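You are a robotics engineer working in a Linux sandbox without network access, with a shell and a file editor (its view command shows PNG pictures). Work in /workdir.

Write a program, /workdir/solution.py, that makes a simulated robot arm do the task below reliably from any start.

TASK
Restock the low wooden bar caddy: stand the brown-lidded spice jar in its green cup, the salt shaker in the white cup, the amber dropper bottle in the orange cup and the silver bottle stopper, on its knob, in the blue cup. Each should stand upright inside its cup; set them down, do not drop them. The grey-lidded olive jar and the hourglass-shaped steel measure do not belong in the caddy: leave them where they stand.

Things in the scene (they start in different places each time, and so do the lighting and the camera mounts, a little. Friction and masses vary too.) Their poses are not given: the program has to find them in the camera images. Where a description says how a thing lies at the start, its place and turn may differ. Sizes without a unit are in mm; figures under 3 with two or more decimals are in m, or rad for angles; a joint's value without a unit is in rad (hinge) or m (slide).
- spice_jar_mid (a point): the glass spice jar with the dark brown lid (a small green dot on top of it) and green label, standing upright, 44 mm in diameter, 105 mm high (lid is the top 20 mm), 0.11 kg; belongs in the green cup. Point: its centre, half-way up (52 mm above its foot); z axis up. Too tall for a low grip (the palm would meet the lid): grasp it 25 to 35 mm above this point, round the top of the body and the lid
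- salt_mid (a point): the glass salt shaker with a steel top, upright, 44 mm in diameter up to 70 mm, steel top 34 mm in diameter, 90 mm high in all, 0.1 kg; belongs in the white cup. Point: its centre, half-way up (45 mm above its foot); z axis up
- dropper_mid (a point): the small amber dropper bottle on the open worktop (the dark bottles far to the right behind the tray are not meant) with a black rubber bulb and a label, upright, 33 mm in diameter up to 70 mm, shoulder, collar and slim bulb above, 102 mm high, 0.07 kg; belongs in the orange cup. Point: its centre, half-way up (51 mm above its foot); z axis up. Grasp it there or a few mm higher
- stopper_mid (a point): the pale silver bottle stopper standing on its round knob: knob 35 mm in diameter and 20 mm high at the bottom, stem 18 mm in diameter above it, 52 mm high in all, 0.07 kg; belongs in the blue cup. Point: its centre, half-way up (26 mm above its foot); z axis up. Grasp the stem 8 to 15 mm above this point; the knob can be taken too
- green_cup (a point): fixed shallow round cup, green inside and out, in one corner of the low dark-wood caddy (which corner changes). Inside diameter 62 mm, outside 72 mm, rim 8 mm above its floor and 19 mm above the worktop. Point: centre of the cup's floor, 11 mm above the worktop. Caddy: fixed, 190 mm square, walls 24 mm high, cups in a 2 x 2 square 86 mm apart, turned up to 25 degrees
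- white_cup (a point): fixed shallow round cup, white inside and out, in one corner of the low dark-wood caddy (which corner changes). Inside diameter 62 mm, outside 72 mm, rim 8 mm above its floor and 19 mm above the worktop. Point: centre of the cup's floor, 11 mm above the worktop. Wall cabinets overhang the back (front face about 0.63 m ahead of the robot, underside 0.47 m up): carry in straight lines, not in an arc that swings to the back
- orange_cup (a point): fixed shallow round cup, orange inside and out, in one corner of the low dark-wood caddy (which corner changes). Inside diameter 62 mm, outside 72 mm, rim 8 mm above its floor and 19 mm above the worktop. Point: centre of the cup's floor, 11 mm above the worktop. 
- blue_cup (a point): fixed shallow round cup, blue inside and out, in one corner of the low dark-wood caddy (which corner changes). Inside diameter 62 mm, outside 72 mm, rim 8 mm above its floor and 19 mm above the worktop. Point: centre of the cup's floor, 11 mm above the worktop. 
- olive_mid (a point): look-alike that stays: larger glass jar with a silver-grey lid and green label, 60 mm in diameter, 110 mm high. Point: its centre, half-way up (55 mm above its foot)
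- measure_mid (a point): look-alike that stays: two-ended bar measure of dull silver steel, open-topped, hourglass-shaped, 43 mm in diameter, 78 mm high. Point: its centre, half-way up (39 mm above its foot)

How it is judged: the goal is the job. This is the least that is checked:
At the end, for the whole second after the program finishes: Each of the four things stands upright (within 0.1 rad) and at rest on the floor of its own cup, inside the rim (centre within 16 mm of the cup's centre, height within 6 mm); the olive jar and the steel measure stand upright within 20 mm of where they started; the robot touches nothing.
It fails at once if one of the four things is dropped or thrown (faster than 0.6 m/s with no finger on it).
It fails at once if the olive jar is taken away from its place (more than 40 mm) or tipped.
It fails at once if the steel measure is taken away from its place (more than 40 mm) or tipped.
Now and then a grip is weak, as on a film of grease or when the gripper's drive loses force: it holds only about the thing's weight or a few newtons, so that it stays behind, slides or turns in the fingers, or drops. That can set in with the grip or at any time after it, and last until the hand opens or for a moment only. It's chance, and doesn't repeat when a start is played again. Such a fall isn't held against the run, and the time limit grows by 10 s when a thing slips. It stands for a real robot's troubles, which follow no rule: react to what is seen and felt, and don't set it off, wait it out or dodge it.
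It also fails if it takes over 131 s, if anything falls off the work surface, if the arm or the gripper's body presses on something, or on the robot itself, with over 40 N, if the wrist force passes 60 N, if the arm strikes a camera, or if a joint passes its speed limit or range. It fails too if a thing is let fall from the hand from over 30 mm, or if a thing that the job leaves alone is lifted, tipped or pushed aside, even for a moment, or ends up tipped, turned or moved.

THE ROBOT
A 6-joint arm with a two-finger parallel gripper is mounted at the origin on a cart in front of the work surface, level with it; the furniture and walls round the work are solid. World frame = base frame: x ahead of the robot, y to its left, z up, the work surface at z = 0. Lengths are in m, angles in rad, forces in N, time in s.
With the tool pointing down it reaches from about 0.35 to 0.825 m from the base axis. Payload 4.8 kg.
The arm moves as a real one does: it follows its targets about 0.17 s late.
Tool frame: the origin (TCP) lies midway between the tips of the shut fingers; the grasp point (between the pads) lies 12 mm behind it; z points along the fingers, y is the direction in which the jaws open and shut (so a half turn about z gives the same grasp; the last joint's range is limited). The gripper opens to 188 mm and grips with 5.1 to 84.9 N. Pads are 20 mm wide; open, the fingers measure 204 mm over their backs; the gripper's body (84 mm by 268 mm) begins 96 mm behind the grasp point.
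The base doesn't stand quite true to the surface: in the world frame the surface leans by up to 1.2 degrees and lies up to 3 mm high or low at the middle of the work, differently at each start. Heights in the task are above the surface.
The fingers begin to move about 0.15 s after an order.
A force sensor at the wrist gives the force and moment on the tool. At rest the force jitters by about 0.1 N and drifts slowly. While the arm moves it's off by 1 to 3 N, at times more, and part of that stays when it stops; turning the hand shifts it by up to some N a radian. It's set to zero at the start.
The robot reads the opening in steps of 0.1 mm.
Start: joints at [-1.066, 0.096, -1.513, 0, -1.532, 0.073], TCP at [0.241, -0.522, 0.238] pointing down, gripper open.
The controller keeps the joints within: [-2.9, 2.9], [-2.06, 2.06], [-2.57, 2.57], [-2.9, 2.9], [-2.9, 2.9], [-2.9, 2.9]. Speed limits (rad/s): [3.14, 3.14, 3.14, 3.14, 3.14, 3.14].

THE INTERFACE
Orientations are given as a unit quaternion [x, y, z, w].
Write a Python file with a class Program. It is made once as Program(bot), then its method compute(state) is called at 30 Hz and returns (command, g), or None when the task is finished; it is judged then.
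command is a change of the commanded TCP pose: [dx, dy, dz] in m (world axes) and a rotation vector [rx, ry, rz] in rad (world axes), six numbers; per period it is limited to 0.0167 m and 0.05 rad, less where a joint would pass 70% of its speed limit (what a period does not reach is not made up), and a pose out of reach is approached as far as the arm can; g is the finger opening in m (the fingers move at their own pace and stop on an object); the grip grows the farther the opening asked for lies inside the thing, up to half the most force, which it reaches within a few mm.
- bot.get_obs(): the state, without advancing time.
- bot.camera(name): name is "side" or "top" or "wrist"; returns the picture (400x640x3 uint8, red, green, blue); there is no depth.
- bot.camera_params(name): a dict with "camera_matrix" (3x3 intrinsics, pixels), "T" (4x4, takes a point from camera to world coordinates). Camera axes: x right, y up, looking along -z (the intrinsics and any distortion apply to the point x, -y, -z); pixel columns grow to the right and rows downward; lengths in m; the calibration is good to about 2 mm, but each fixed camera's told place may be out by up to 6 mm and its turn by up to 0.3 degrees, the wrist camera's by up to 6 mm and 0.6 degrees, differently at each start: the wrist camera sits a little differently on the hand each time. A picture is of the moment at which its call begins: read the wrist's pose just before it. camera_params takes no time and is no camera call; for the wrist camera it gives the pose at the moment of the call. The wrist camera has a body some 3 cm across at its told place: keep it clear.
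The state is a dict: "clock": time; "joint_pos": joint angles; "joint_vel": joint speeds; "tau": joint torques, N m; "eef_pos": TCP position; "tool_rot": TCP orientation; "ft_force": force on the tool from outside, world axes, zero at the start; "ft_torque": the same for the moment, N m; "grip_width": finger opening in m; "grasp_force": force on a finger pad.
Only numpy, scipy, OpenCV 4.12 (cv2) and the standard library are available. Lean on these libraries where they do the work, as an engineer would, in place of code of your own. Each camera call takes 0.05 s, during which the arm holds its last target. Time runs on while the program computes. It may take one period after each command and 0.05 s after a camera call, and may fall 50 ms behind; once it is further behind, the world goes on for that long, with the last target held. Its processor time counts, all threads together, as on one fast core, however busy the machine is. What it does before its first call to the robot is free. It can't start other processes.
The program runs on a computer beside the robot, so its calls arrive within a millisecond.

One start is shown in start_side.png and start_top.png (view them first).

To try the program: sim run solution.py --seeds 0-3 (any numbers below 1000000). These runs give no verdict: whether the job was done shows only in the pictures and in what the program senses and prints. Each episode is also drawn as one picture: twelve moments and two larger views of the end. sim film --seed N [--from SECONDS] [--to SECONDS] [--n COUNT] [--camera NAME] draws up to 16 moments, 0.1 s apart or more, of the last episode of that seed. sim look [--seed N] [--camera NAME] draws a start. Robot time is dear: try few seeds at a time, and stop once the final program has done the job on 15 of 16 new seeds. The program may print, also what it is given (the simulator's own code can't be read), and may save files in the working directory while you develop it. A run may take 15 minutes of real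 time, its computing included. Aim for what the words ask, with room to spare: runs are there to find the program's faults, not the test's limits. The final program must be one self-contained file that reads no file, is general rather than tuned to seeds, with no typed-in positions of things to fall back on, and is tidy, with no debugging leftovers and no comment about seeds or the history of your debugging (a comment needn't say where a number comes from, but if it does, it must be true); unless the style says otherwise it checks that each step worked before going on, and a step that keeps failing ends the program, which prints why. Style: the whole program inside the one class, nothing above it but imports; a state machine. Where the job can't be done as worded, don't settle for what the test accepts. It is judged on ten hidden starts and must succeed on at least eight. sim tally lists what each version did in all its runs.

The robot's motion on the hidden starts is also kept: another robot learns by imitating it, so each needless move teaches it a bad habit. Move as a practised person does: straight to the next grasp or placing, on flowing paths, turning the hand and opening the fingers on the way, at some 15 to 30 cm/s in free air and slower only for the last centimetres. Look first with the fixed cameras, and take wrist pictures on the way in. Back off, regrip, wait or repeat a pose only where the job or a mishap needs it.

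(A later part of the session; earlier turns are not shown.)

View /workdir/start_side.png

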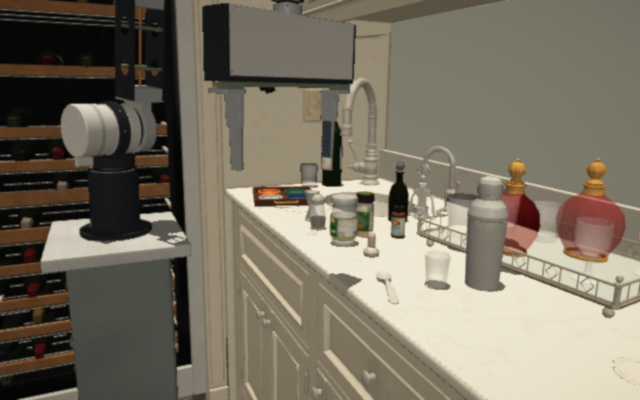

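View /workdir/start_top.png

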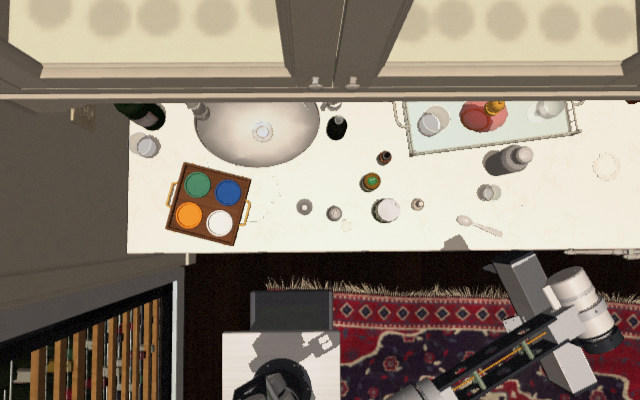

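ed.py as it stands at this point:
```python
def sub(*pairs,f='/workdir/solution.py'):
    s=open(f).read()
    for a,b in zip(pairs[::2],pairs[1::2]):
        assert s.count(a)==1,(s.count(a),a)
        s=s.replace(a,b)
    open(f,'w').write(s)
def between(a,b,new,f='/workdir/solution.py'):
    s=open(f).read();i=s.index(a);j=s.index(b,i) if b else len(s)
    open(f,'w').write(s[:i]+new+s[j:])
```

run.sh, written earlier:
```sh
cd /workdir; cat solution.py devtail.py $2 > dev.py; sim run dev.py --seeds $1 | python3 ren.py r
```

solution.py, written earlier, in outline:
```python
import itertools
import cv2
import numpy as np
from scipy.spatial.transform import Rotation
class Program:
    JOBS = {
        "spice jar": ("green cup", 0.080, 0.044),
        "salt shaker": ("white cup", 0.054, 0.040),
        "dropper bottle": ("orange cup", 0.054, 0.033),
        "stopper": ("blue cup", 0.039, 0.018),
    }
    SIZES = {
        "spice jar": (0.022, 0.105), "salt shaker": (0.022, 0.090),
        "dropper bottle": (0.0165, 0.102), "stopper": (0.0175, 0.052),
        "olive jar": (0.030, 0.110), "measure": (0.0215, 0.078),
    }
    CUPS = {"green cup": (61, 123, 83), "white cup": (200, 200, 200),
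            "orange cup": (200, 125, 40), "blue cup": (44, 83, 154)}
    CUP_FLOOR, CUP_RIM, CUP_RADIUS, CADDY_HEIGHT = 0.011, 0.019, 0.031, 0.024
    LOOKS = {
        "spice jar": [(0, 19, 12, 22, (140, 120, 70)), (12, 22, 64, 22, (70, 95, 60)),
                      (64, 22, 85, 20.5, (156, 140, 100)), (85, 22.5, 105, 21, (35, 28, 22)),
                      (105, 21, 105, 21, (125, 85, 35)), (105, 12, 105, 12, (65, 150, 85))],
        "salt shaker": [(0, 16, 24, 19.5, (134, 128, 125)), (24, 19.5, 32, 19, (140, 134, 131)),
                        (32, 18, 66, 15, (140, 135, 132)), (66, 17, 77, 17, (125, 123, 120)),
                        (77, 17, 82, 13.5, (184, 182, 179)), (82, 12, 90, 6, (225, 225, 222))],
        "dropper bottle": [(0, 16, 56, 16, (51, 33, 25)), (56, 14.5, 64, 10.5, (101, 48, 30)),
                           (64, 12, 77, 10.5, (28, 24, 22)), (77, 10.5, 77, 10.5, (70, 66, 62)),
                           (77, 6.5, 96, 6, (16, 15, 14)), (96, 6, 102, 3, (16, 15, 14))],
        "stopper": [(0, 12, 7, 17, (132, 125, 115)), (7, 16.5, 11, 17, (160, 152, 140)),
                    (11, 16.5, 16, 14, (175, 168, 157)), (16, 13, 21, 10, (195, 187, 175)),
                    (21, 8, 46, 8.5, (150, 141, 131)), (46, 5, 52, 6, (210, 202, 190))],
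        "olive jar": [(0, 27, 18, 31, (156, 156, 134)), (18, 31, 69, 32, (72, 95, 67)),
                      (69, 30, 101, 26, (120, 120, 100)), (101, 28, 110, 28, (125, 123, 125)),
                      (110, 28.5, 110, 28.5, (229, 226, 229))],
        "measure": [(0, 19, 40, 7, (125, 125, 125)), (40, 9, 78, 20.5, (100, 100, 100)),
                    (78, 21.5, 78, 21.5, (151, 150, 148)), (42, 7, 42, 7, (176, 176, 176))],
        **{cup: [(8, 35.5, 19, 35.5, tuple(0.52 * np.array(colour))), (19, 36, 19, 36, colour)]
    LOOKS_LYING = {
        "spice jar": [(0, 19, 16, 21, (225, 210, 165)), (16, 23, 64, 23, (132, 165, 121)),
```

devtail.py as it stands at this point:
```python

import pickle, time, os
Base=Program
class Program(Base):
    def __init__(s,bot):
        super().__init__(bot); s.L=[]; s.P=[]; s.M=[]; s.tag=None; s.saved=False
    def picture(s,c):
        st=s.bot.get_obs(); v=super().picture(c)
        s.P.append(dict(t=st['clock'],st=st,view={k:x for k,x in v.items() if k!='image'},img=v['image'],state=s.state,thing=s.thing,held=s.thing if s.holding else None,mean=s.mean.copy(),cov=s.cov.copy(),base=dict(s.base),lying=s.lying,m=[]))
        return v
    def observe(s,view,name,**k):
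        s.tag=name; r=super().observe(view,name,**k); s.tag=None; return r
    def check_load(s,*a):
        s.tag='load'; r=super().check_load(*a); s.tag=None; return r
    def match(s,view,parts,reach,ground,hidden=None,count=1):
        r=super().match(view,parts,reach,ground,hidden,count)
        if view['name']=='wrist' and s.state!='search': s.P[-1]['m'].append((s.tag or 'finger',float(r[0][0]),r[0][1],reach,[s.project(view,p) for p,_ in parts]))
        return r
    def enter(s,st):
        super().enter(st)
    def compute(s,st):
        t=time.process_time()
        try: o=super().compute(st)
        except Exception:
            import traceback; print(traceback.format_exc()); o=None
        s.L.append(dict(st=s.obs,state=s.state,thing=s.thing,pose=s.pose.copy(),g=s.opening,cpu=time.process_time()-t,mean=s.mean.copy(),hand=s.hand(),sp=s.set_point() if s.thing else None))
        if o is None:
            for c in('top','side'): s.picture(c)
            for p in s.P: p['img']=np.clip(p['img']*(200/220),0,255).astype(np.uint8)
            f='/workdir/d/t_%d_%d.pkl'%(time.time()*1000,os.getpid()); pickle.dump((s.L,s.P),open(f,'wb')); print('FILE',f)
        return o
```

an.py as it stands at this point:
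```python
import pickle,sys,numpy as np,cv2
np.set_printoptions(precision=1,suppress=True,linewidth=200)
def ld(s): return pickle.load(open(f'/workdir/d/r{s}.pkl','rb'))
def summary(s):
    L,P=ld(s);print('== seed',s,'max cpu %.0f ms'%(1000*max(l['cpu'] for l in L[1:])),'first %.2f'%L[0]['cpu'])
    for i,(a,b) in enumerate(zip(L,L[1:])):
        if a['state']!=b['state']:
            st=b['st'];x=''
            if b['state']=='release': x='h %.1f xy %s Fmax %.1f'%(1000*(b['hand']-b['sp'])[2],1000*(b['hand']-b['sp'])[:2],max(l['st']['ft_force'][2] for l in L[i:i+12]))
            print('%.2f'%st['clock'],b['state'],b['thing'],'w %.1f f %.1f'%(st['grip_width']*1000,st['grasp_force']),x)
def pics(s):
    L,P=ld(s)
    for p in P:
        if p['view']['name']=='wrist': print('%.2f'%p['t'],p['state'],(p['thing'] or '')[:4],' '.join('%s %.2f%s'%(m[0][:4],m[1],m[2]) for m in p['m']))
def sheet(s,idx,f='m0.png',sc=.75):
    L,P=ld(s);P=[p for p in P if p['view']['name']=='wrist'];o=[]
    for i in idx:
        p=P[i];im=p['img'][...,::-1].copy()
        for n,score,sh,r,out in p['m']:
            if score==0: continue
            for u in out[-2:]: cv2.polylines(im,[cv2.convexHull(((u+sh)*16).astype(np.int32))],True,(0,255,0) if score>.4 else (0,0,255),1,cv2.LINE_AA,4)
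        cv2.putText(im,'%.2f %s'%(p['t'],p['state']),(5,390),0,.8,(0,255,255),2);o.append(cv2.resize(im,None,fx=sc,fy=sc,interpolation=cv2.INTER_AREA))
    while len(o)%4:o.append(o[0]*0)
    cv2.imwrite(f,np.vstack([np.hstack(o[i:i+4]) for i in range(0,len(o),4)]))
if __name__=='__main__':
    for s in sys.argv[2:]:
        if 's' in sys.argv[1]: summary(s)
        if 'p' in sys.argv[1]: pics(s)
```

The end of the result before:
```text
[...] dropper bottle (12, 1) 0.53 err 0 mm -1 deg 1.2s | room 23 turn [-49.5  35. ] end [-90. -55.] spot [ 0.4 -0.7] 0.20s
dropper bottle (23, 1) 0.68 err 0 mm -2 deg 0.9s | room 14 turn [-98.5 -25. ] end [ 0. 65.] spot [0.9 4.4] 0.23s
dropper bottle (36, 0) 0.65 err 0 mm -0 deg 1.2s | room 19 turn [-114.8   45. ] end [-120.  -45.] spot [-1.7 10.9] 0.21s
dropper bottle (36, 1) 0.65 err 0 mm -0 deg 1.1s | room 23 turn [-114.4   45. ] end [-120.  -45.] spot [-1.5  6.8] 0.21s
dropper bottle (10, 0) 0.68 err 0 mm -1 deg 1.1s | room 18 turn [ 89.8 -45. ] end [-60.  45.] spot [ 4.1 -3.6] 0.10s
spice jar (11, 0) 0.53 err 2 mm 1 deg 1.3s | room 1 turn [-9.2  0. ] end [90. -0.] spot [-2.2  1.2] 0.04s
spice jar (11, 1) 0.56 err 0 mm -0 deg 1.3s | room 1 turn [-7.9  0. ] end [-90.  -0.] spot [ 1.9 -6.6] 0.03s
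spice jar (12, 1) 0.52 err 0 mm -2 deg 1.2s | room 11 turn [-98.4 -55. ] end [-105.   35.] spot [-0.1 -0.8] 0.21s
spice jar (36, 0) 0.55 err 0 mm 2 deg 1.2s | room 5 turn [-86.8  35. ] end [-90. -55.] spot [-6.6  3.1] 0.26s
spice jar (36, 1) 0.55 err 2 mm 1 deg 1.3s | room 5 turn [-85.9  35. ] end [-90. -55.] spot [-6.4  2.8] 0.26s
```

```bash
cd /workdir; cat > inj_drop.py <<'E'
B2=Program
class Program(B2):
    def __init__(s,bot): super().__init__(bot); s.inj={}; s.t0=-9; s.rng=np.random.default_rng(); s.dur=.2
    def state_carry(s):
        if s.thing not in s.inj and s.lying is None:
            if not s.inj and s.thing!='stopper':
                s.inj[s.thing]=1; s.t0=s.now; s.dur=.9; print('INJECT loose at lift',s.thing)
            elif len(s.inj)<2 or s.thing=='stopper':
                if s.along>.6 and s.pose[1]>s.rng.uniform(-.15,.1):
                    s.inj[s.thing]=1; s.t0=s.now; s.dur=.2; print('INJECT drop',s.thing,round(s.now,1),s.pose.round(2))
        super().state_carry()
    def compute(s,st):
        o=super().compute(st)
        if o and s.now-s.t0<s.dur and s.holding: o=(o[0],s.grip_width+(.012 if s.dur<.5 else .002))
        return o
E
bash run.sh 36,14,47 inj_drop.py; python3 an.py s 36 14 47 | grep -v -e brake -e grip
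```

```text
seed 36: stopped at 70.73 s: the program stopped with an error, or used up its computing time (70.73 s, 5.63 s of it while the program computed)
  peaks (forces smoothed over 0.04 s; joint_speed as a share of its limit): {'wrist_N': 15.14, 'joint_speed': 0.47}
  printed:
    Traceback (most recent call last):
      File "/workdir/dev.py", line 1149, in compute
        o=super().compute(st)
      File "/workdir/dev.py", line 1135, in compute
    OSError: [Errno 27] File too large
    INJECT loose at lift dropper bottle
    3.7 s: the dropper bottle is slipping; setting it down
    INJECT drop salt shaker 13.1 [ 0.42 -0.06  0.11  0.    0.  ]
    13.5 s: the salt shaker is slipping; setting it down
    13.6 s: lost the salt shaker
    14.8 s: the salt shaker lies on its side
    31.8 s: the stopper is slipping; setting it down
    INJECT drop stopper 34.8 [ 0.57 -0.07  0.13  0.    0.24]
    35.2 s: the stopper is slipping; setting it down
    35.3 s: lost the stopper
    36.6 s: the stopper lies on its side
    39.6 s: lost the stopper
    43.7 s: the stopper lies on its side
    51.8 s: the stopper lies on its side
    70.6 s: all four things stand in their cups
seed 14: ran (28.88 s, 4.95 s of it while the program computed)
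  peaks (forces smoothed over 0.04 s; joint_speed as a share of its limit): {'wrist_N': 24.17, 'joint_speed': 0.38}
  printed:
    INJECT loose at lift dropper bottle
    3.8 s: the dropper bottle is slipping; setting it down
    INJECT drop salt shaker 13.5 [ 0.42 -0.09  0.11  0.    0.  ]
    14.0 s: the salt shaker is slipping; setting it down
    14.1 s: lost the salt shaker
    20.6 s: the salt shaker lies on its side
    26.9 s: the hand does not get to the salt shaker
    27.5 s, giving up: bumped into something on the way up for a look
seed 47: ran (34.63 s, 4.82 s of it while the program computed)
  peaks (forces smoothed over 0.04 s; joint_speed as a share of its limit): {'wrist_N': 20.49, 'joint_speed': 0.48}
  printed:
    INJECT loose at lift salt shaker
    4.0 s: the salt shaker is slipping; setting it down
    INJECT drop spice jar 12.9 [ 0.55 -0.04  0.15  0.14  0.12]
    13.4 s: the spice jar is slipping; setting it down
    13.6 s: lost the spice jar
    17.1 s: the spice jar lies on its side
    26.0 s: the spice jar lies on its side
    33.2 s, giving up: there is no free way to move the spice jar
seed 14 drawn, picture: /workdir/pics/film_85_14.png
seed 36 drawn, picture: /workdir/pics/film_85_36.png
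seed 47 drawn, picture: /workdir/pics/film_85_47.png
3 run
== seed 36 max cpu 1389 ms first 0.82
3.49 carry dropper bottle w 31.3 f 42.4 
5.26 carry dropper bottle w 40.5 f 0.0 
5.46 hover dropper bottle w 3.3 f 0.0 
5.79 search dropper bottle w 34.5 f 0.0 
5.88 reach dropper bottle w 54.5 f 0.0 
7.42 carry dropper bottle w 31.3 f 42.5 
9.57 release dropper bottle w 31.3 f 42.4 h 0.1 xy [-1.   0.4] Fmax 12.4
9.81 reach salt shaker w 42.7 f 0.0 
13.06 carry salt shaker w 36.5 f 42.0 
14.16 carry salt shaker w 40.2 f 0.0 
14.32 hover salt shaker w 5.2 f 0.0 
15.43 search salt shaker w 148.2 f 0.0 
16.74 reach salt shaker w 188.0 f 0.0 
19.98 carry salt shaker w 35.7 f 41.8 
22.57 release salt shaker w 35.7 f 42.1 h 5.5 xy [-1.   0.1] Fmax 9.6
22.81 reach salt shaker w 47.1 f 0.0 
26.79 carry salt shaker w 37.0 f 42.0 
28.74 release salt shaker w 37.0 f 42.5 h 0.1 xy [-0.2 -0.9] Fmax 13.6
28.98 reach stopper w 48.6 f 0.0 
32.19 carry stopper w 16.2 f 42.1 
33.89 carry stopper w 25.4 f 0.0 
34.02 hover stopper w 3.3 f 0.0 
35.29 search stopper w 184.7 f 0.0 
36.05 finished stopper w 188.0 f 0.0 
== seed 14 max cpu 1579 ms first 0.76
3.58 carry dropper bottle w 31.5 f 42.4 
3.81 carry dropper bottle w 32.9 f 0.2 
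4.41 release dropper bottle w 33.5 f 0.0 h -4.2 xy [-0.4 -1.2] Fmax -0.7
5.12 reach dropper bottle w 59.0 f 0.0 
5.72 carry dropper bottle w 31.3 f 42.4 
9.36 release dropper bottle w 31.3 f 42.5 h 0.2 xy [ 1.1 -3.4] Fmax 11.4
9.59 reach salt shaker w 42.7 f 0.0 
12.74 carry salt shaker w 36.2 f 42.2 
13.97 carry salt shaker w 36.7 f 0.0 
14.14 hover salt shaker w 3.5 f 0.0 
15.24 search salt shaker w 148.2 f 0.0 
15.28 hover salt shaker w 156.3 f 0.0 
17.73 search salt shaker w 188.0 f 0.0 
17.77 hover salt shaker w 188.0 f 0.0 
20.60 search salt shaker w 188.0 f 0.0 
20.63 reach salt shaker w 188.0 f 0.0 
26.88 hover salt shaker w 62.3 f 10.1 
27.48 finished salt shaker w 62.2 f 0.0 
== seed 47 max cpu 1489 ms first 0.81
3.58 carry salt shaker w 36.8 f 42.0 
4.05 carry salt shaker w 38.8 f 0.0 
4.75 release salt shaker w 32.4 f 42.3 h 23.5 xy [ 1.1 -1. ] Fmax 21.2
5.40 reach salt shaker w 66.0 f 0.0 
6.27 carry salt shaker w 36.2 f 42.1 
9.18 release salt shaker w 36.2 f 42.6 h 1.2 xy [1.4 0.7] Fmax 11.1
9.42 reach spice jar w 47.7 f 0.0 
12.30 carry spice jar w 43.1 f 42.4 
13.40 carry spice jar w 40.0 f 0.0 
13.57 hover spice jar w 4.6 f 0.0 
14.70 search spice jar w 187.6 f 0.0 
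14.73 hover spice jar w 187.8 f 0.0 
17.06 search spice jar w 188.0 f 0.0 
17.09 reach spice jar w 188.0 f 0.0 
21.34 carry spice jar w 42.7 f 42.5 
23.18 release spice jar w 42.7 f 42.5 h 1.5 xy [0.4 0.2] Fmax 11.3
23.41 hover spice jar w 54.1 f 0.0 
26.01 search spice jar w 188.0 f 0.0 
27.31 reach spice jar w 188.0 f 0.0 
30.27 carry spice jar w 43.3 f 42.1 
33.00 release spice jar w 43.3 f 42.0 h 2.1 xy [-0.   0.1] Fmax 7.1
33.23 finished spice jar w 54.5 f 0.0
```

```bash
cd /workdir; rm -f d/t_*; python3 - <<'E'
from ed import *
sub("p['img']=np.clip(p['img']*(200/220),0,255).astype(np.uint8)","p['img']=cv2.imencode('.jpg',np.clip(p['img']*(200/220),0,255).astype(np.uint8),[1,97])[1]",f='devtail.py')
sub("def ld(s): return pickle.load(open(f'/workdir/d/r{s}.pkl','rb'))","""def ld(s):
    L,P=pickle.load(open(f'/workdir/d/r{s}.pkl','rb'))
    for p in P:
        if p['img'].ndim<3: p['img']=cv2.imdecode(p['img'],1)
    return L,P""",f='an.py')
E
sim film --seed 36 --from 30.5 --to 36 --n 16 --camera wrist; sim film --seed 36 --from 38.5 --to 40.5 --n 12 --camera wrist; python3 -c "
from an import *
import solution
o=[]
for s in (14,47):
  L,P=ld(s);W=[p for p in P if p['view']['name']=='wrist'];o+=[[p for p in W if p['state']=='search'][-1]['img'],W[-1]['img'],P[-2]['img']]
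  print([(l['pose'].round(3).tolist(),l['hand'].round(3).tolist(),l['st']['ft_force']) for l in L[-40::10]])
cv2.imwrite('m0.png',np.vstack([np.hstack(o[:3]),np.hstack(o[3:])])[...,::-1])
q=solution.Program(None);q.mean=L[-1]['mean'];q.base=P[-1]['base'];q.thing='spice jar';q.pose=L[-1]['pose'];r=q.plan_job();print(r['room'],r['poses'][-1]);print((1000*q.clearance(r['poses'][::4])).round());print(q.arm(r['poses'][::4],q.rotation(r['poses'][::4]).as_matrix())[3]*100)
"; ls -t pics | head -3
```

View /workdir/m0.png

```text
picture: /workdir/pics/part_3_36.png
picture: /workdir/pics/part_4_36.png
[([0.467, 0.012, 0.02, -2.184, 0.436], [0.464, 0.011, 0.019], array([-11.2,  -7.8,   6.7])), ([0.467, 0.012, 0.02, -2.184, 0.436], [0.464, 0.011, 0.019], array([-14.7, -10.5,   3.5])), ([0.467, 0.012, 0.02, -2.184, 0.436], [0.464, 0.011, 0.019], array([-18.3, -12. ,   0.8])), ([0.467, 0.012, 0.061, -2.184, 0.436], [0.465, 0.012, 0.022], array([-13.7,  -8.2, -10.3]))]
[([0.52, -0.002, 0.121, -1.78, -0.622], [0.519, 0.007, 0.128], array([ 0.3,  1. , -3.4])), ([0.52, -0.01, 0.099, -1.831, -0.951], [0.519, -0.009, 0.117], array([ 1.1,  0. , -2.3])), ([0.52, -0.01, 0.08, -1.833, -0.96], [0.52, -0.013, 0.091], array([ 0.3,  0.4, -3.3])), ([0.52, -0.01, 0.074, -1.833, -0.96], [0.519, -0.01, 0.079], array([ 0.5,  0.5, -2.6]))]
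-0.017196872234344483 [ 0.5 -0.   0.1 -0.3  0.1]
[ 23.  23.  23.  25.  33.  41.  42.  42.  42.  42.  43.  43.  43.  43.  49.  61.  63.  45.  26.   9.  -5. -14. -17. -14.  -6.   9.  26.  28.  30.  34.  39.  45.  52.  60.  68.  76.  84.  92. 100.
 102. 102. 102. 102.  95.  93.  93.]
[62.5 62.6 62.8 63.1 63.3 63.6 64.  64.3 64.7 65.2 65.6 66.1 65.9 64.9 63.8 61.2 58.1 54.7 51.1 47.7 44.7 42.6 41.4 42.5 46.6 51.9 57.9 64.5 71.1 74.1 68.7 64.1 61.8 60.6 59.5 58.4 57.3 56.2 55.2
 54.2 53.2 52.3 51.4 50.5 49.6 48.8]
part_4_36.png
part_3_36.png
film_85_47.png
```

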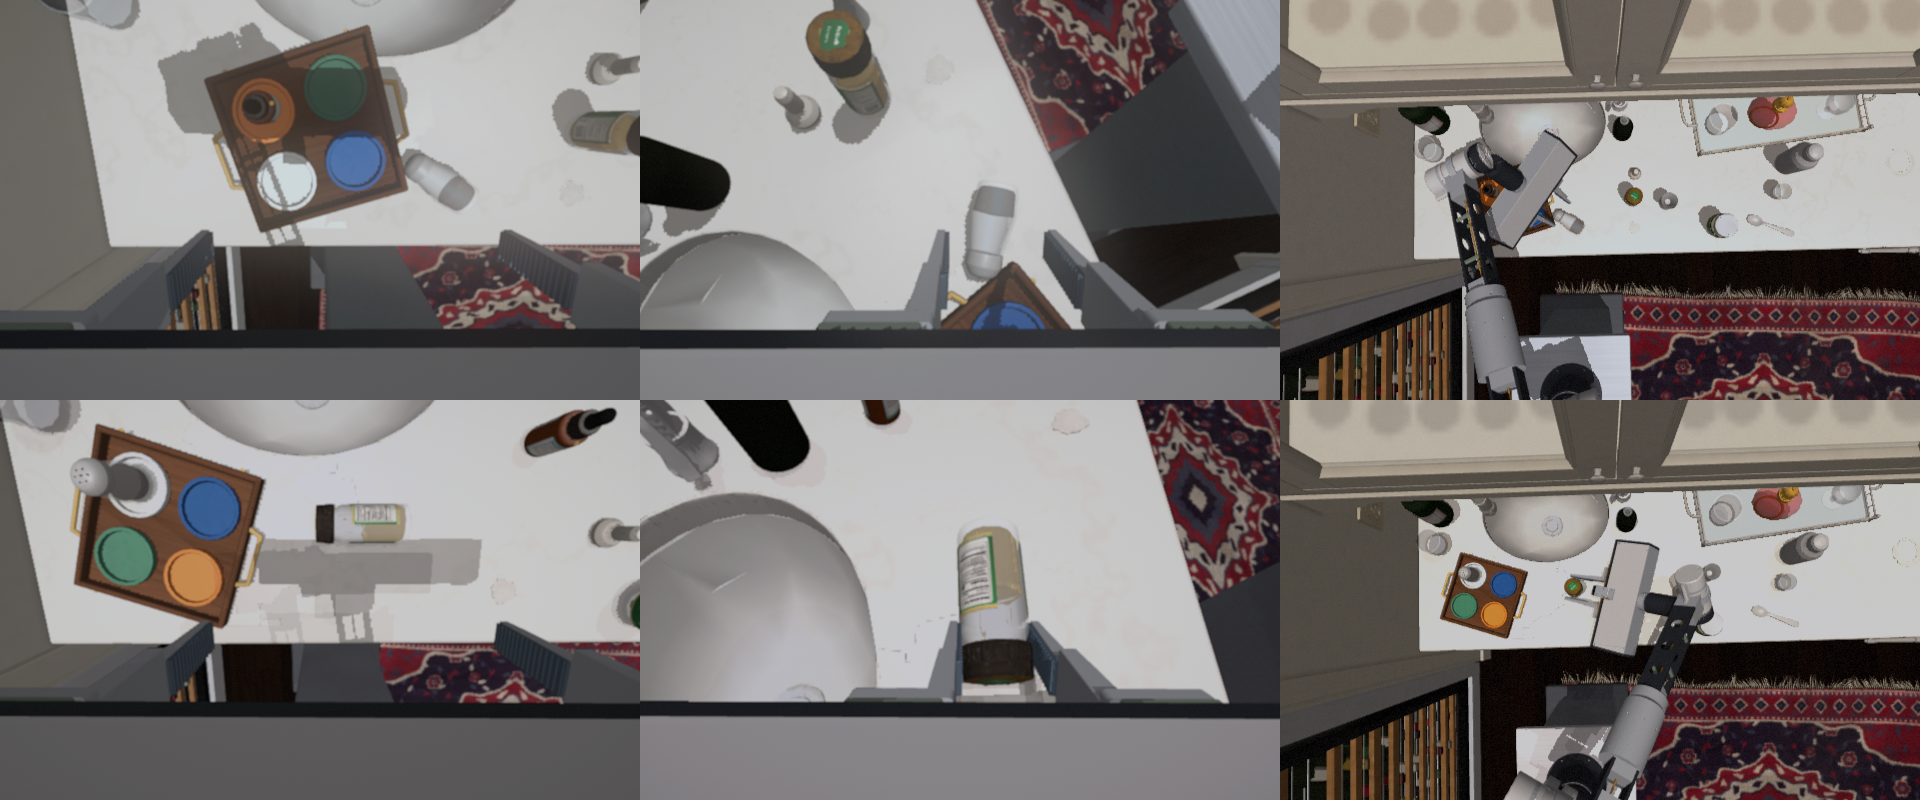

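View /workdir/pics/part_3_36.png

View /workdir/pics/part_4_36.png

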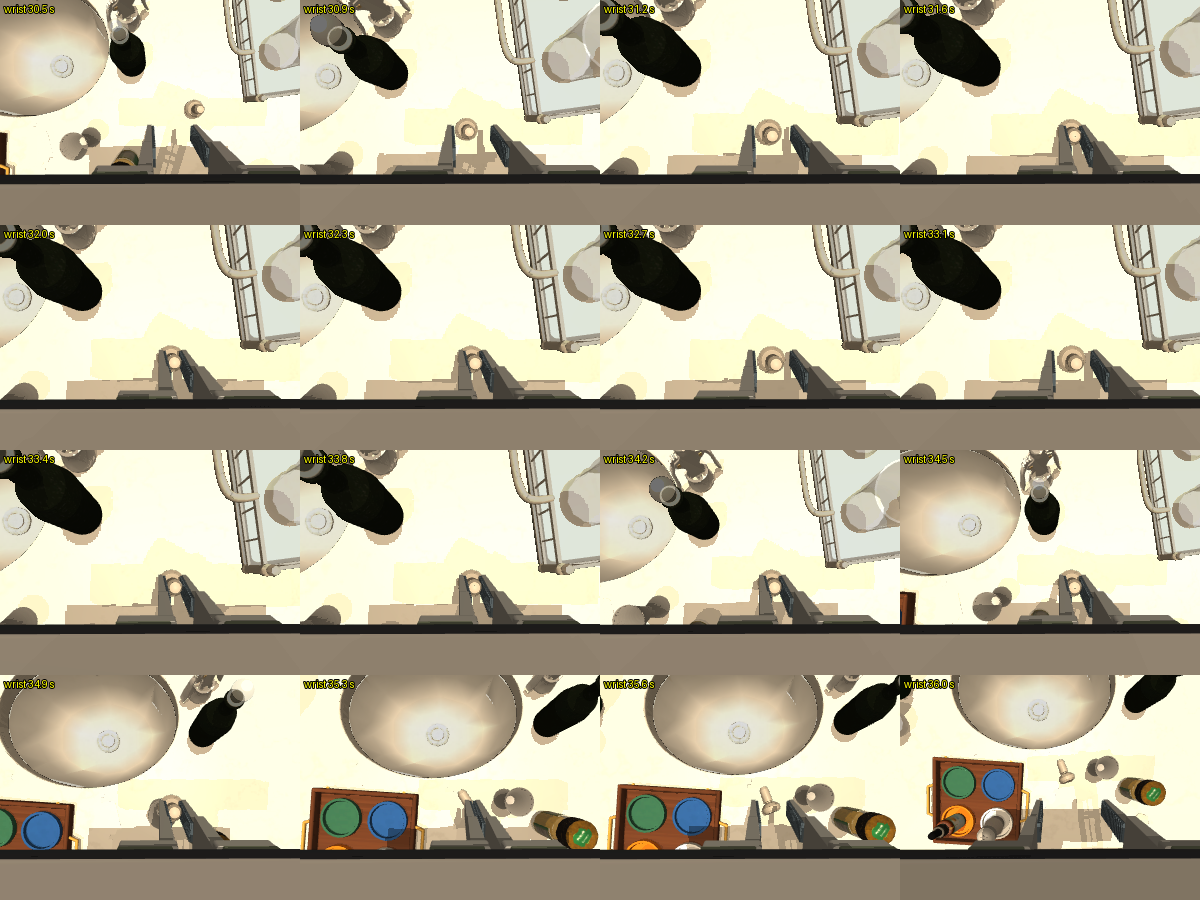

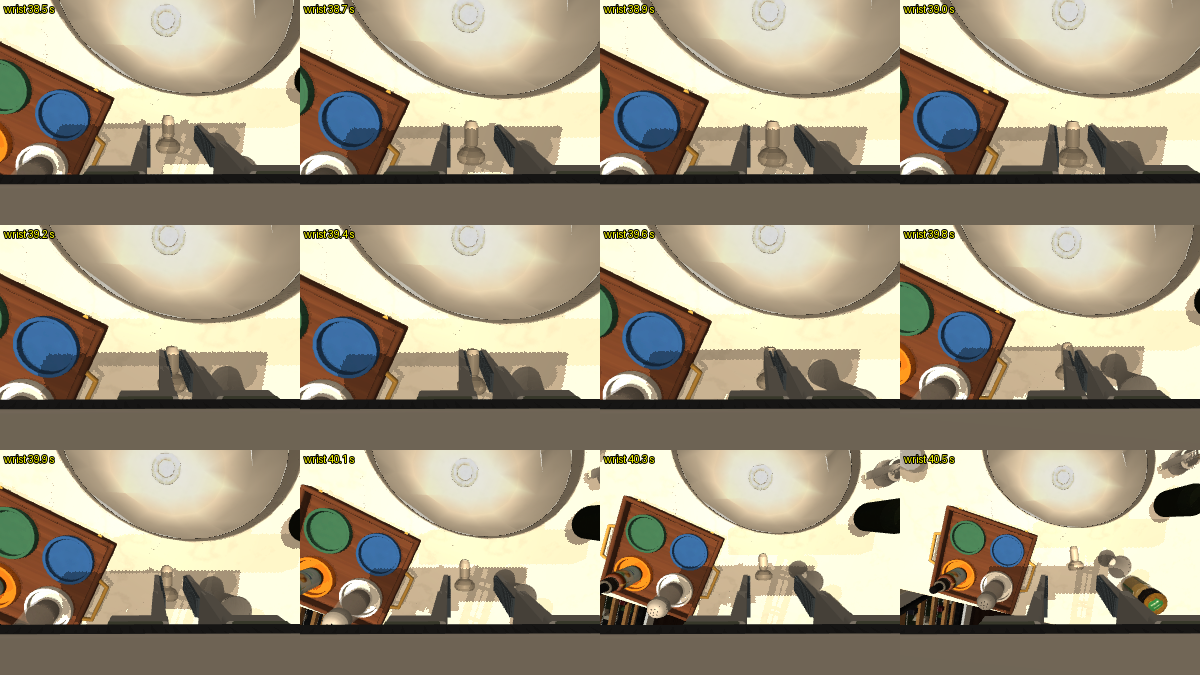

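```bash
cd /workdir && wc -l solution.py && sed -n 1,420p solution.py
```

```bash
cd /workdir && sed -n 420,800p solution.py
```

```bash
cd /workdir && sed -n 800,1250p solution.py
```

```bash
cd /workdir && cat run.sh devtail.py ed.py an.py inj_drop.py; sim tally
```

```text
1105 solution.py
import itertools

import cv2
import numpy as np
from scipy.spatial.transform import Rotation


class Program:
    """Restocks the bar caddy.

    Things are found by matching drawn models with the edges in the pictures. A Kalman filter
    joins the sightings into the places of the things, the lie of the worktop and the errors of
    the camera mounts. A hand pose is [x, y, z, yaw, lean]: the grasp point, the turn about the
    vertical, and a lean about the jaws' axis that draws the wrist back from cabinets and wall.

    States: survey, then choose -> reach -> grip -> carry -> release for each thing, then withdraw.
    A slipping thing is set down and gripped anew (brake -> carry -> release -> regrip). A lost
    one is looked for (hover -> search) and, if it lies on its side, stood up before it is taken.
    If the first pictures allow two readings, a look from above decides (hover -> compare).
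    """

    # thing: its cup, height of the grasp above its foot, width there
    JOBS = {
        "spice jar": ("green cup", 0.080, 0.044),
        "salt shaker": ("white cup", 0.054, 0.040),
        "dropper bottle": ("orange cup", 0.054, 0.033),
        "stopper": ("blue cup", 0.039, 0.018),
    }
    # thing: radius, height
    SIZES = {
        "spice jar": (0.022, 0.105), "salt shaker": (0.022, 0.090),
        "dropper bottle": (0.0165, 0.102), "stopper": (0.0175, 0.052),
        "olive jar": (0.030, 0.110), "measure": (0.0215, 0.078),
    }
    CUPS = {"green cup": (61, 123, 83), "white cup": (200, 200, 200),
            "orange cup": (200, 125, 40), "blue cup": (44, 83, 154)}
    CUP_FLOOR, CUP_RIM, CUP_RADIUS, CADDY_HEIGHT = 0.011, 0.019, 0.031, 0.024
    # Looks, as stacked cones in mm: (lower z, lower radius, upper z, upper radius, colour).
    LOOKS = {
        "spice jar": [(0, 19, 12, 22, (140, 120, 70)), (12, 22, 64, 22, (70, 95, 60)),
                      (64, 22, 85, 20.5, (156, 140, 100)), (85, 22.5, 105, 21, (35, 28, 22)),
                      (105, 21, 105, 21, (125, 85, 35)), (105, 12, 105, 12, (65, 150, 85))],
        "salt shaker": [(0, 16, 24, 19.5, (134, 128, 125)), (24, 19.5, 32, 19, (140, 134, 131)),
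                        (32, 18, 66, 15, (140, 135, 132)), (66, 17, 77, 17, (125, 123, 120)),
                        (77, 17, 82, 13.5, (184, 182, 179)), (82, 12, 90, 6, (225, 225, 222))],
        "dropper bottle": [(0, 16, 56, 16, (51, 33, 25)), (56, 14.5, 64, 10.5, (101, 48, 30)),
                           (64, 12, 77, 10.5, (28, 24, 22)), (77, 10.5, 77, 10.5, (70, 66, 62)),
                           (77, 6.5, 96, 6, (16, 15, 14)), (96, 6, 102, 3, (16, 15, 14))],
        "stopper": [(0, 12, 7, 17, (132, 125, 115)), (7, 16.5, 11, 17, (160, 152, 140)),
                    (11, 16.5, 16, 14, (175, 168, 157)), (16, 13, 21, 10, (195, 187, 175)),
                    (21, 8, 46, 8.5, (150, 141, 131)), (46, 5, 52, 6, (210, 202, 190))],
        "olive jar": [(0, 27, 18, 31, (156, 156, 134)), (18, 31, 69, 32, (72, 95, 67)),
                      (69, 30, 101, 26, (120, 120, 100)), (101, 28, 110, 28, (125, 123, 125)),
                      (110, 28.5, 110, 28.5, (229, 226, 229))],
        "measure": [(0, 19, 40, 7, (125, 125, 125)), (40, 9, 78, 20.5, (100, 100, 100)),
                    (78, 21.5, 78, 21.5, (151, 150, 148)), (42, 7, 42, 7, (176, 176, 176))],
        **{cup: [(8, 35.5, 19, 35.5, tuple(0.52 * np.array(colour))), (19, 36, 19, 36, colour)]
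           for cup, colour in CUPS.items()},
    }
    # On their sides the things catch the light otherwise.
    LOOKS_LYING = {
        "spice jar": [(0, 19, 16, 21, (225, 210, 165)), (16, 23, 64, 23, (132, 165, 121)),
                      (64, 20.5, 85, 18.5, (214, 214, 214)), (85, 21.5, 105, 21, (45, 35, 30))],
        "salt shaker": [(0, 16, 14, 19.5, (150, 148, 150)), (14, 19.5, 30, 20, (150, 148, 150)),
                        (30, 21, 62, 15, (192, 193, 198)), (62, 16.5, 79, 16.5, (181, 179, 179)),
                        (79, 16, 90, 7, (175, 173, 173))],
        "dropper bottle": [(0, 15.5, 8, 16, (84, 47, 30)), (8, 17, 52, 17, (134, 115, 100)),
                           (52, 17, 62, 13.5, (95, 45, 22)), (62, 12, 78, 10.5, (32, 28, 26)),
                           (78, 6, 102, 5, (20, 18, 17))],
        "stopper": [(0, 12, 7, 17, (170, 162, 150)), (7, 17, 12, 17, (190, 182, 170)),
                    (12, 17, 20, 10, (165, 157, 145)), (20, 8.5, 52, 8, (190, 182, 170))],
    }
    WORKTOP, WOOD = (220, 220, 220), (105, 60, 42)
    # A finger in mm: (half width, inner face, outer face, z) at both ends of a block, colour.
    FINGER = [((10, 3, 7.5, 0), (10, 3, 10.5, -61), (85, 85, 85)),
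              ((9, 0, 3, 0), (9, 0, 3, -60), (55, 65, 75)),
              ((16, 3, 11, -61), (16, 3, 12.5, -100), (85, 85, 85)),
              ((18, 0, 55, -100), (18, 0, 55, -110), (85, 85, 85))]

    # Keep-out zones of the fixed furnishings, as upright cylinders (x, y, radius, top): bitters
    # bottle, cocktail shaker, shot glass, decanter, tumbler, tap, wine bottle, glass, the tray's
    # near rail (two) and the robot's own column.
    KEEP_OUT = [(0.696, -0.156, 0.030, 0.165), (0.599, -0.597, 0.040, 0.205),
                (0.518, -0.567, 0.027, 0.065), (0.719, -0.531, 0.065, 0.215),
                (0.704, -0.411, 0.042, 0.120), (0.715, 0.170, 0.035, 0.370),
                (0.731, 0.350, 0.040, 0.320), (0.653, 0.364, 0.037, 0.085),
                (0.645, -0.378, 0.030, 0.050), (0.660, -0.440, 0.030, 0.050), (0, 0, 0.14, 0.35)]
    WALL_Y, BACK_X, CABINET_X, CABINET_Z = 0.416, 0.76, 0.63, 0.46
    # Centres of the search tiles that cover the open worktop.
    TILES_X, TILES_Y = (0.41, 0.495, 0.58), np.arange(-0.475, 0.35, 0.085)

    START_TCP, START_YAW = (0.241, -0.522, 0.238), -1.139
    SHOULDER, UPPER_ARM, FOREARM, WRIST_OFFSET, HAND = 0.244, 0.386, 0.537, 0.053, 0.357
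    TIP = 0.012                 # from the grasp point to the fingertips
    FULL_OPENING, PLAY = 0.188, 0.026   # PLAY: opening beyond a thing's width
    SPEED, ACCELERATION, TURN_RATE = 0.27, 0.9, 1.0
    ROOM = 0.02                 # clearance the planner aims for
    FIRM = 25                   # a grip below this force is weak
    MAX_TRIES = 6
    UP = np.array([0.0, 0.0, 1.0])

    def __init__(self, bot):
        cv2.setNumThreads(1)
        self.bot = bot
        turn = np.linspace(0, 2 * np.pi, 24, endpoint=False)
        self.ring = np.column_stack([np.cos(turn), np.sin(turn)])

        # Filter state: wrist and top camera (shift, turn), worktop (height, slopes), places.
        self.slot = {"wrist": slice(0, 6), "top": slice(6, 12), "worktop": slice(12, 15)}
        self.slot.update({n: slice(15 + 2 * i, 17 + 2 * i) for i, n in enumerate(self.LOOKS)})
        spread = ([0.004] * 3 + [0.007, 0.007, 0.012] + [0.004] * 3 + [0.003] * 3
                  + [0.003, 0.012, 0.012] + [0.03] * (2 * len(self.LOOKS)))
        self.mean, self.cov = np.zeros(len(spread)), np.diag(np.square(spread))
        self.base = dict.fromkeys(self.LOOKS, 0.0)      # height of what each thing rests on
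        self.sightings = dict.fromkeys(self.LOOKS, 0)   # by the wrist camera
        self.options = {}                               # candidate places from the survey

        self.tries = dict.fromkeys(self.JOBS, 0)
        self.done = set()           # seen standing in their cups
        self.missing = []           # to be looked for
        self.glimpses = []          # unconfirmed finds of the first of them
        self.unchecked = None       # just put in its cup, not yet seen there
        self.thing = None           # the one being worked on
        self.lying = None           # its heading from foot to top, if it lies on its side
        self.holding = False
        self.spot = None            # where it is to be set down, if not in its cup
        self.hang = 0.0             # height of the grasp point above that place
        self.end_turn = None        # the hand's yaw and lean there
        self.slack = 0.0            # how far it may have slid down in the fingers
        self.slipping = False

        self.pose = np.r_[np.add(self.START_TCP, self.TIP * self.UP), self.START_YAW, 0.0]
        self.sent_tcp, self.sent_rot = np.array(self.START_TCP), self.rotation(self.pose)
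        self.opening = self.FULL_OPENING
        self.shutter = False
        self.history = []
        self.state, self.entered, self.now = "survey", 0.0, 0.0

    # ------------------------------------------------------------------ state machine

    def compute(self, state):
        self.obs = state
        if self.shutter:
            self.shutter = False
            self.look()
        self.dt, self.now = min(self.obs["clock"] - self.now, 0.09), self.obs["clock"]
        self.history = self.history[-19:] + [self.obs]
        getattr(self, "state_" + self.state)()
        while self.state == "choose":
            self.state_choose()
        return None if self.state == "finished" else (self.command(), self.opening)

    def enter(self, state):
        self.state, self.entered = state, self.now

    def give_up(self, reason):
        print(f"{self.now:.1f} s, giving up: {reason}")
        self.enter("finished")

    def mishap(self, what, *names):
        """Stop, let go, and have the things named looked for."""
        print(f"{self.now:.1f} s: {what}")
        if self.bumped():
            self.pose[:3] = self.hand()
        self.pose[2] = max(self.pose[2], self.hand()[2])
        self.opening = max(self.opening, self.grasp_opening())
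        self.holding, self.lying = False, None
        self.missing += [n for n in names if n not in self.missing]
        self.done -= set(names)
        self.enter("choose")

    def state_survey(self):
        """Find the cups and the things with the fixed cameras."""
        top, side = self.picture("top"), self.picture("side")
        self.options = {n: self.candidates(top, side, n) for n in self.LOOKS}
        cups, _ = self.assign(self.CUPS)
        things, doubtful = self.assign(self.SIZES)
        if not cups or not things:
            if self.now > 3:
                self.give_up("cannot make out all the " + ("things" if cups else "cups"))
            return
        for name, xy in {**cups, **things}.items():
            self.put(name, xy, 0.03)
            self.observe(top, name, reach=3, least=0.2)
        self.see_fingers(self.picture("wrist"), self.bot.get_obs())
        if doubtful:
            self.fly_over(np.mean([things[n] for n in doubtful], axis=0), "compare")
        else:
            self.enter("choose")

    def state_choose(self):
        """Set off on what is next: a search, the next thing, or the way out."""
        left = [n for n in self.JOBS if n not in self.done and n != self.unchecked]
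        if self.missing:
            return self.fly_over(self.place(self.missing[0]), "search")
        if not left and not self.unchecked:
            print(f"{self.now:.1f} s: all four things stand in their cups")
            return self.enter("finished")
        if not left:
            self.start(self.line(np.r_[self.pose[:2], self.clear_height() + 0.025]))
            return self.enter("withdraw")
        if self.thing not in left:
            self.thing = min(itertools.permutations(left), key=self.order_cost)[0]
        self.reach(self.plan_job() if self.lying is None else self.plan_righting())

    def reach(self, route):
        self.tries[self.thing] += 1
        if self.tries[self.thing] > self.MAX_TRIES:
            return self.give_up(f"moving the {self.thing} failed {self.MAX_TRIES} times")
        if route is None or route["room"] < -0.005:
            return self.give_up(f"there is no free way to move the {self.thing}")
        earliest = route["leave"] + (0.5 if self.unchecked else 0.1)
        shots = [t for t in route["arrive"] - np.array([1.5, 0.95, 0.5]) if t > earliest]
        shots += [route["arrive"] - 0.1] + [route["leave"] + 0.2] * bool(self.unchecked)
        self.start(route, shots, aim=self.grasp_point)
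        self.enter("reach")

    def state_reach(self):
        """Fly to the thing. The fingers go down round it only when they are set and the wrist
        camera has seen both it and the thing put down before."""
        if self.along >= self.route["leave"] + 0.2 or not self.unchecked:
            self.opening = self.grasp_opening()
        if self.unchecked and self.sightings[self.unchecked] and not self.check_placing():
            return
        ready = (self.sightings[self.thing] and not self.unchecked
                 and -0.006 < self.obs["grip_width"] - self.grasp_opening() < 0.03)
        ended = self.advance(halt=not ready and self.along > self.route["arrive"] - 0.25)
        if self.bumped():
            self.mishap(f"bumped into something on the way to the {self.thing}", self.thing)
        elif self.halted > 0.4 and self.unchecked:
            self.check_placing()
        elif self.halted > 0.8:
            self.mishap(f"the {self.thing} is not where it was expected", self.thing)
        elif self.halted:
            self.shutter = True
        elif ended and self.arrived():
            self.opening = 0.0
            self.enter("grip")
        elif self.along > self.route["time"][-1] + 2:
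            self.mishap(f"the hand does not get to the {self.thing}", self.thing)

    def state_grip(self):
        """Close the fingers, and check width and force before lifting."""
        widths = [o["grip_width"] for o in self.history[-3:]]
        play = 0.008 if self.lying is None else 0.02
        shut = self.now - self.entered > 0.3 and np.ptp(widths) < 0.0005
        fits = abs(widths[-1] - self.JOBS[self.thing][2]) < play and widths[-1] > 0.008
        if shut and fits and self.obs["grasp_force"] > self.FIRM:
            self.holding, self.slipping, self.grip_mark = True, False, None
            self.grip_width, self.grip_point = widths[-1], self.hand()
            self.slack = 0.0 if self.lying is None else 0.008
            self.look()
            route = self.plan_carry(self.pose, *self.end_turn)
            shots = [0.36, *np.arange(route["arrive"] - 0.15, 0.65, -0.45)]
            self.carry(route, shots if self.lying is None else ())
        elif shut and fits:
            print(f"{self.now:.1f} s: the grip on the {self.thing} is weak")
            self.opening = self.grasp_opening()
            self.enter("regrip")
        elif self.now - self.entered > 1:
            self.mishap(f"the fingers missed the {self.thing}", self.thing)

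    def carry(self, route, shots=()):
        self.schedule(route, lift=0.025, creep=0.011 + self.slack)
        self.start(route, shots, aim=self.set_point)
        self.enter("carry")

    def state_carry(self):
        """Carry the thing, watching the grip, and lower it until it is felt to stand."""
        ended = self.advance()
        if self.lost():
            return
        height = self.hand()[2] - self.set_point()[2]
        landing = self.along > self.route["arrive"]
        if landing and height < 0.008 + self.slack and (self.touched() or ended and height < -0.004):
            self.pose[2] = self.hand()[2]
            self.opening = self.grasp_opening()
            self.enter("release")
        elif self.bumped() or self.along > self.route["time"][-1] + 1:
            self.pose[:3] = self.hand() + 0.005 * self.UP
            self.set_down("met something")
        elif not self.slack and self.grip_weak():
            self.enter("brake")

    def state_brake(self):
        """Stop with a slipping thing: at once when just lifting or lowering it, else smoothly."""
        self.advance(halt=True)
        if self.lost():
            return
        if not self.route["leave"] < self.along < self.route["arrive"]:
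            self.pose[2] = self.hand()[2]
        elif self.pace > 0:
            return
        self.set_down("is slipping")

    def set_down(self, why):
        print(f"{self.now:.1f} s: the {self.thing} {why}; setting it down")
        self.tries[self.thing] += bool(self.slack)
        if self.tries[self.thing] > self.MAX_TRIES:
            return self.give_up(f"cannot set the {self.thing} down")
        self.slack = self.SIZES[self.thing][1] - self.JOBS[self.thing][1] + self.TIP
        self.carry(self.plan_set_down())

    def state_release(self):
        """Open the fingers. The pictures taken next check how the thing stands."""
        if self.obs["grip_width"] > self.grip_width + 0.006:
            in_cup, was_lying = self.spot is None, self.lying is not None
            self.holding, self.lying = False, None
            if was_lying and self.hang < self.JOBS[self.thing][1]:
                self.missing.insert(0, self.thing)
            self.put(self.thing, self.hand()[:2], 0.004, self.CUP_FLOOR * in_cup)
            self.unchecked = self.thing if in_cup else None
            self.enter("choose" if in_cup or was_lying else "regrip")
        elif self.now - self.entered > 2:
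            self.give_up("the fingers do not open")

    def state_regrip(self):
        """With the fingers open round the thing: take it again if it stands where it should."""
        if self.now - self.entered < 0.35:
            return
        if self.lying is None:
            self.sightings[self.thing] = 0
            self.look()
        miss = np.linalg.norm((self.grasp_point() - self.hand())[:2])
        if self.sightings[self.thing] and miss < 0.008:
            if self.lying is None:
                self.plan_job(self.pose[3:4], self.pose[4:])
            self.reach(self.line(self.grasp_point()))
        else:
            self.mishap(f"the {self.thing} does not stand between the fingers", self.thing)

    def state_withdraw(self):
        """Lift the fingers clear of the last thing and check that it stands in its cup."""
        if self.advance():
            self.look()
            if self.sightings[self.unchecked] or self.along > self.route["time"][-1] + 0.3:
                self.check_placing()
                self.enter("choose")

    def fly_over(self, xy, then):
        """Set off for a look from high above xy, and enter the state then when there."""
        post = np.array([0.45, np.clip(xy[1], -0.4, 0.18), 0.21, 0, 0])
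        self.after_hover = then
        if np.abs(post - self.pose).max() < 0.05:
            post = self.pose
        leave = min(max(self.clear_height(), self.pose[2] + 0.04), 0.17)
        self.start(self.arch(self.pose, post, post[2], leave, post[2]))
        self.enter("hover")

    def state_hover(self):
        self.advance()
        if self.hand()[2] > 0.16:
            self.opening = self.FULL_OPENING
        if self.bumped():
            self.give_up("bumped into something on the way up for a look")
        elif self.along > self.route["time"][-1] + 0.3:
            self.enter(self.after_hover)

    def state_compare(self):
        """Let the wrist camera decide between the candidate places of the things."""
        self.obs = self.bot.get_obs()
        view = self.picture("wrist")
        for name in self.SIZES:
            self.options[name] = [(score + 2 * max(self.seek(view, name, xy, 14)[0][0] - 0.3, 0), xy)
                                  for score, xy in self.options[name]]
        for name, xy in self.assign(self.SIZES)[0].items():
            if np.linalg.norm(xy - self.place(name)) > 0.012:
                self.put(name, xy, 0.008)
        self.use(view)
        self.enter("choose")

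    def state_search(self):
        """Find a missing thing, standing or lying. Two pictures must agree on it: from the same
        place if it shows clearly, else from two places, since the hand's shadow moves along."""
        name, near = self.missing[0], self.place(self.missing[0])
        found = self.find(name, near)
        if found["score"] > 0.5:
            self.glimpses.append(self.find(name, found["xy"], found))
        if not any(self.agree(found, other) for other in self.glimpses):
            self.glimpses.append(found)
            if len(self.glimpses) > 7:
                return self.give_up(f"cannot find the {name} at rest")
            aside = 0.12 if self.pose[1] < near[1] - 0.05 else -0.12
            return self.fly_over(near + (0, aside), "search")
        self.glimpses = []
        self.put(name, found["xy"], 0.003, found["base"])
        self.sightings[name] = 1
        self.missing.pop(0)
        if found["heading"] is not None:
            print(f"{self.now:.1f} s: the {name} lies on its side")
            self.thing, self.lying = name, found["heading"]
            return self.reach(self.plan_righting())
        if self.in_its_cup(name):
            self.done.add(name)
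        else:
            self.thing = name
        self.enter("choose")

    # ------------------------------------------------------------------ checks

    @staticmethod
    def agree(a, b):
        """Whether two finds are good enough and show the same pose."""
        if min(a["score"], b["score"]) < 0.28 or np.linalg.norm(a["xy"] - b["xy"]) > 0.006:
            return False
        if None in (a["heading"], b["heading"]):
            return a["heading"] is b["heading"]
        return np.cos(a["heading"] - b["heading"]) > np.cos(0.2)

    def in_its_cup(self, name):
        off = np.linalg.norm(self.place(name) - self.place(self.JOBS[name][0]))
        return off < min(self.CUP_RADIUS - self.SIZES[name][0] + 0.001, 0.012)

    def check_placing(self):
        """Tick off the thing just put in its cup if it was seen upright there."""
        name, self.unchecked = self.unchecked, None
        if self.sightings[name] and self.in_its_cup(name):
            self.done.add(name)
            return True
        self.mishap(f"the {name} is not seen standing in its cup", name)
```

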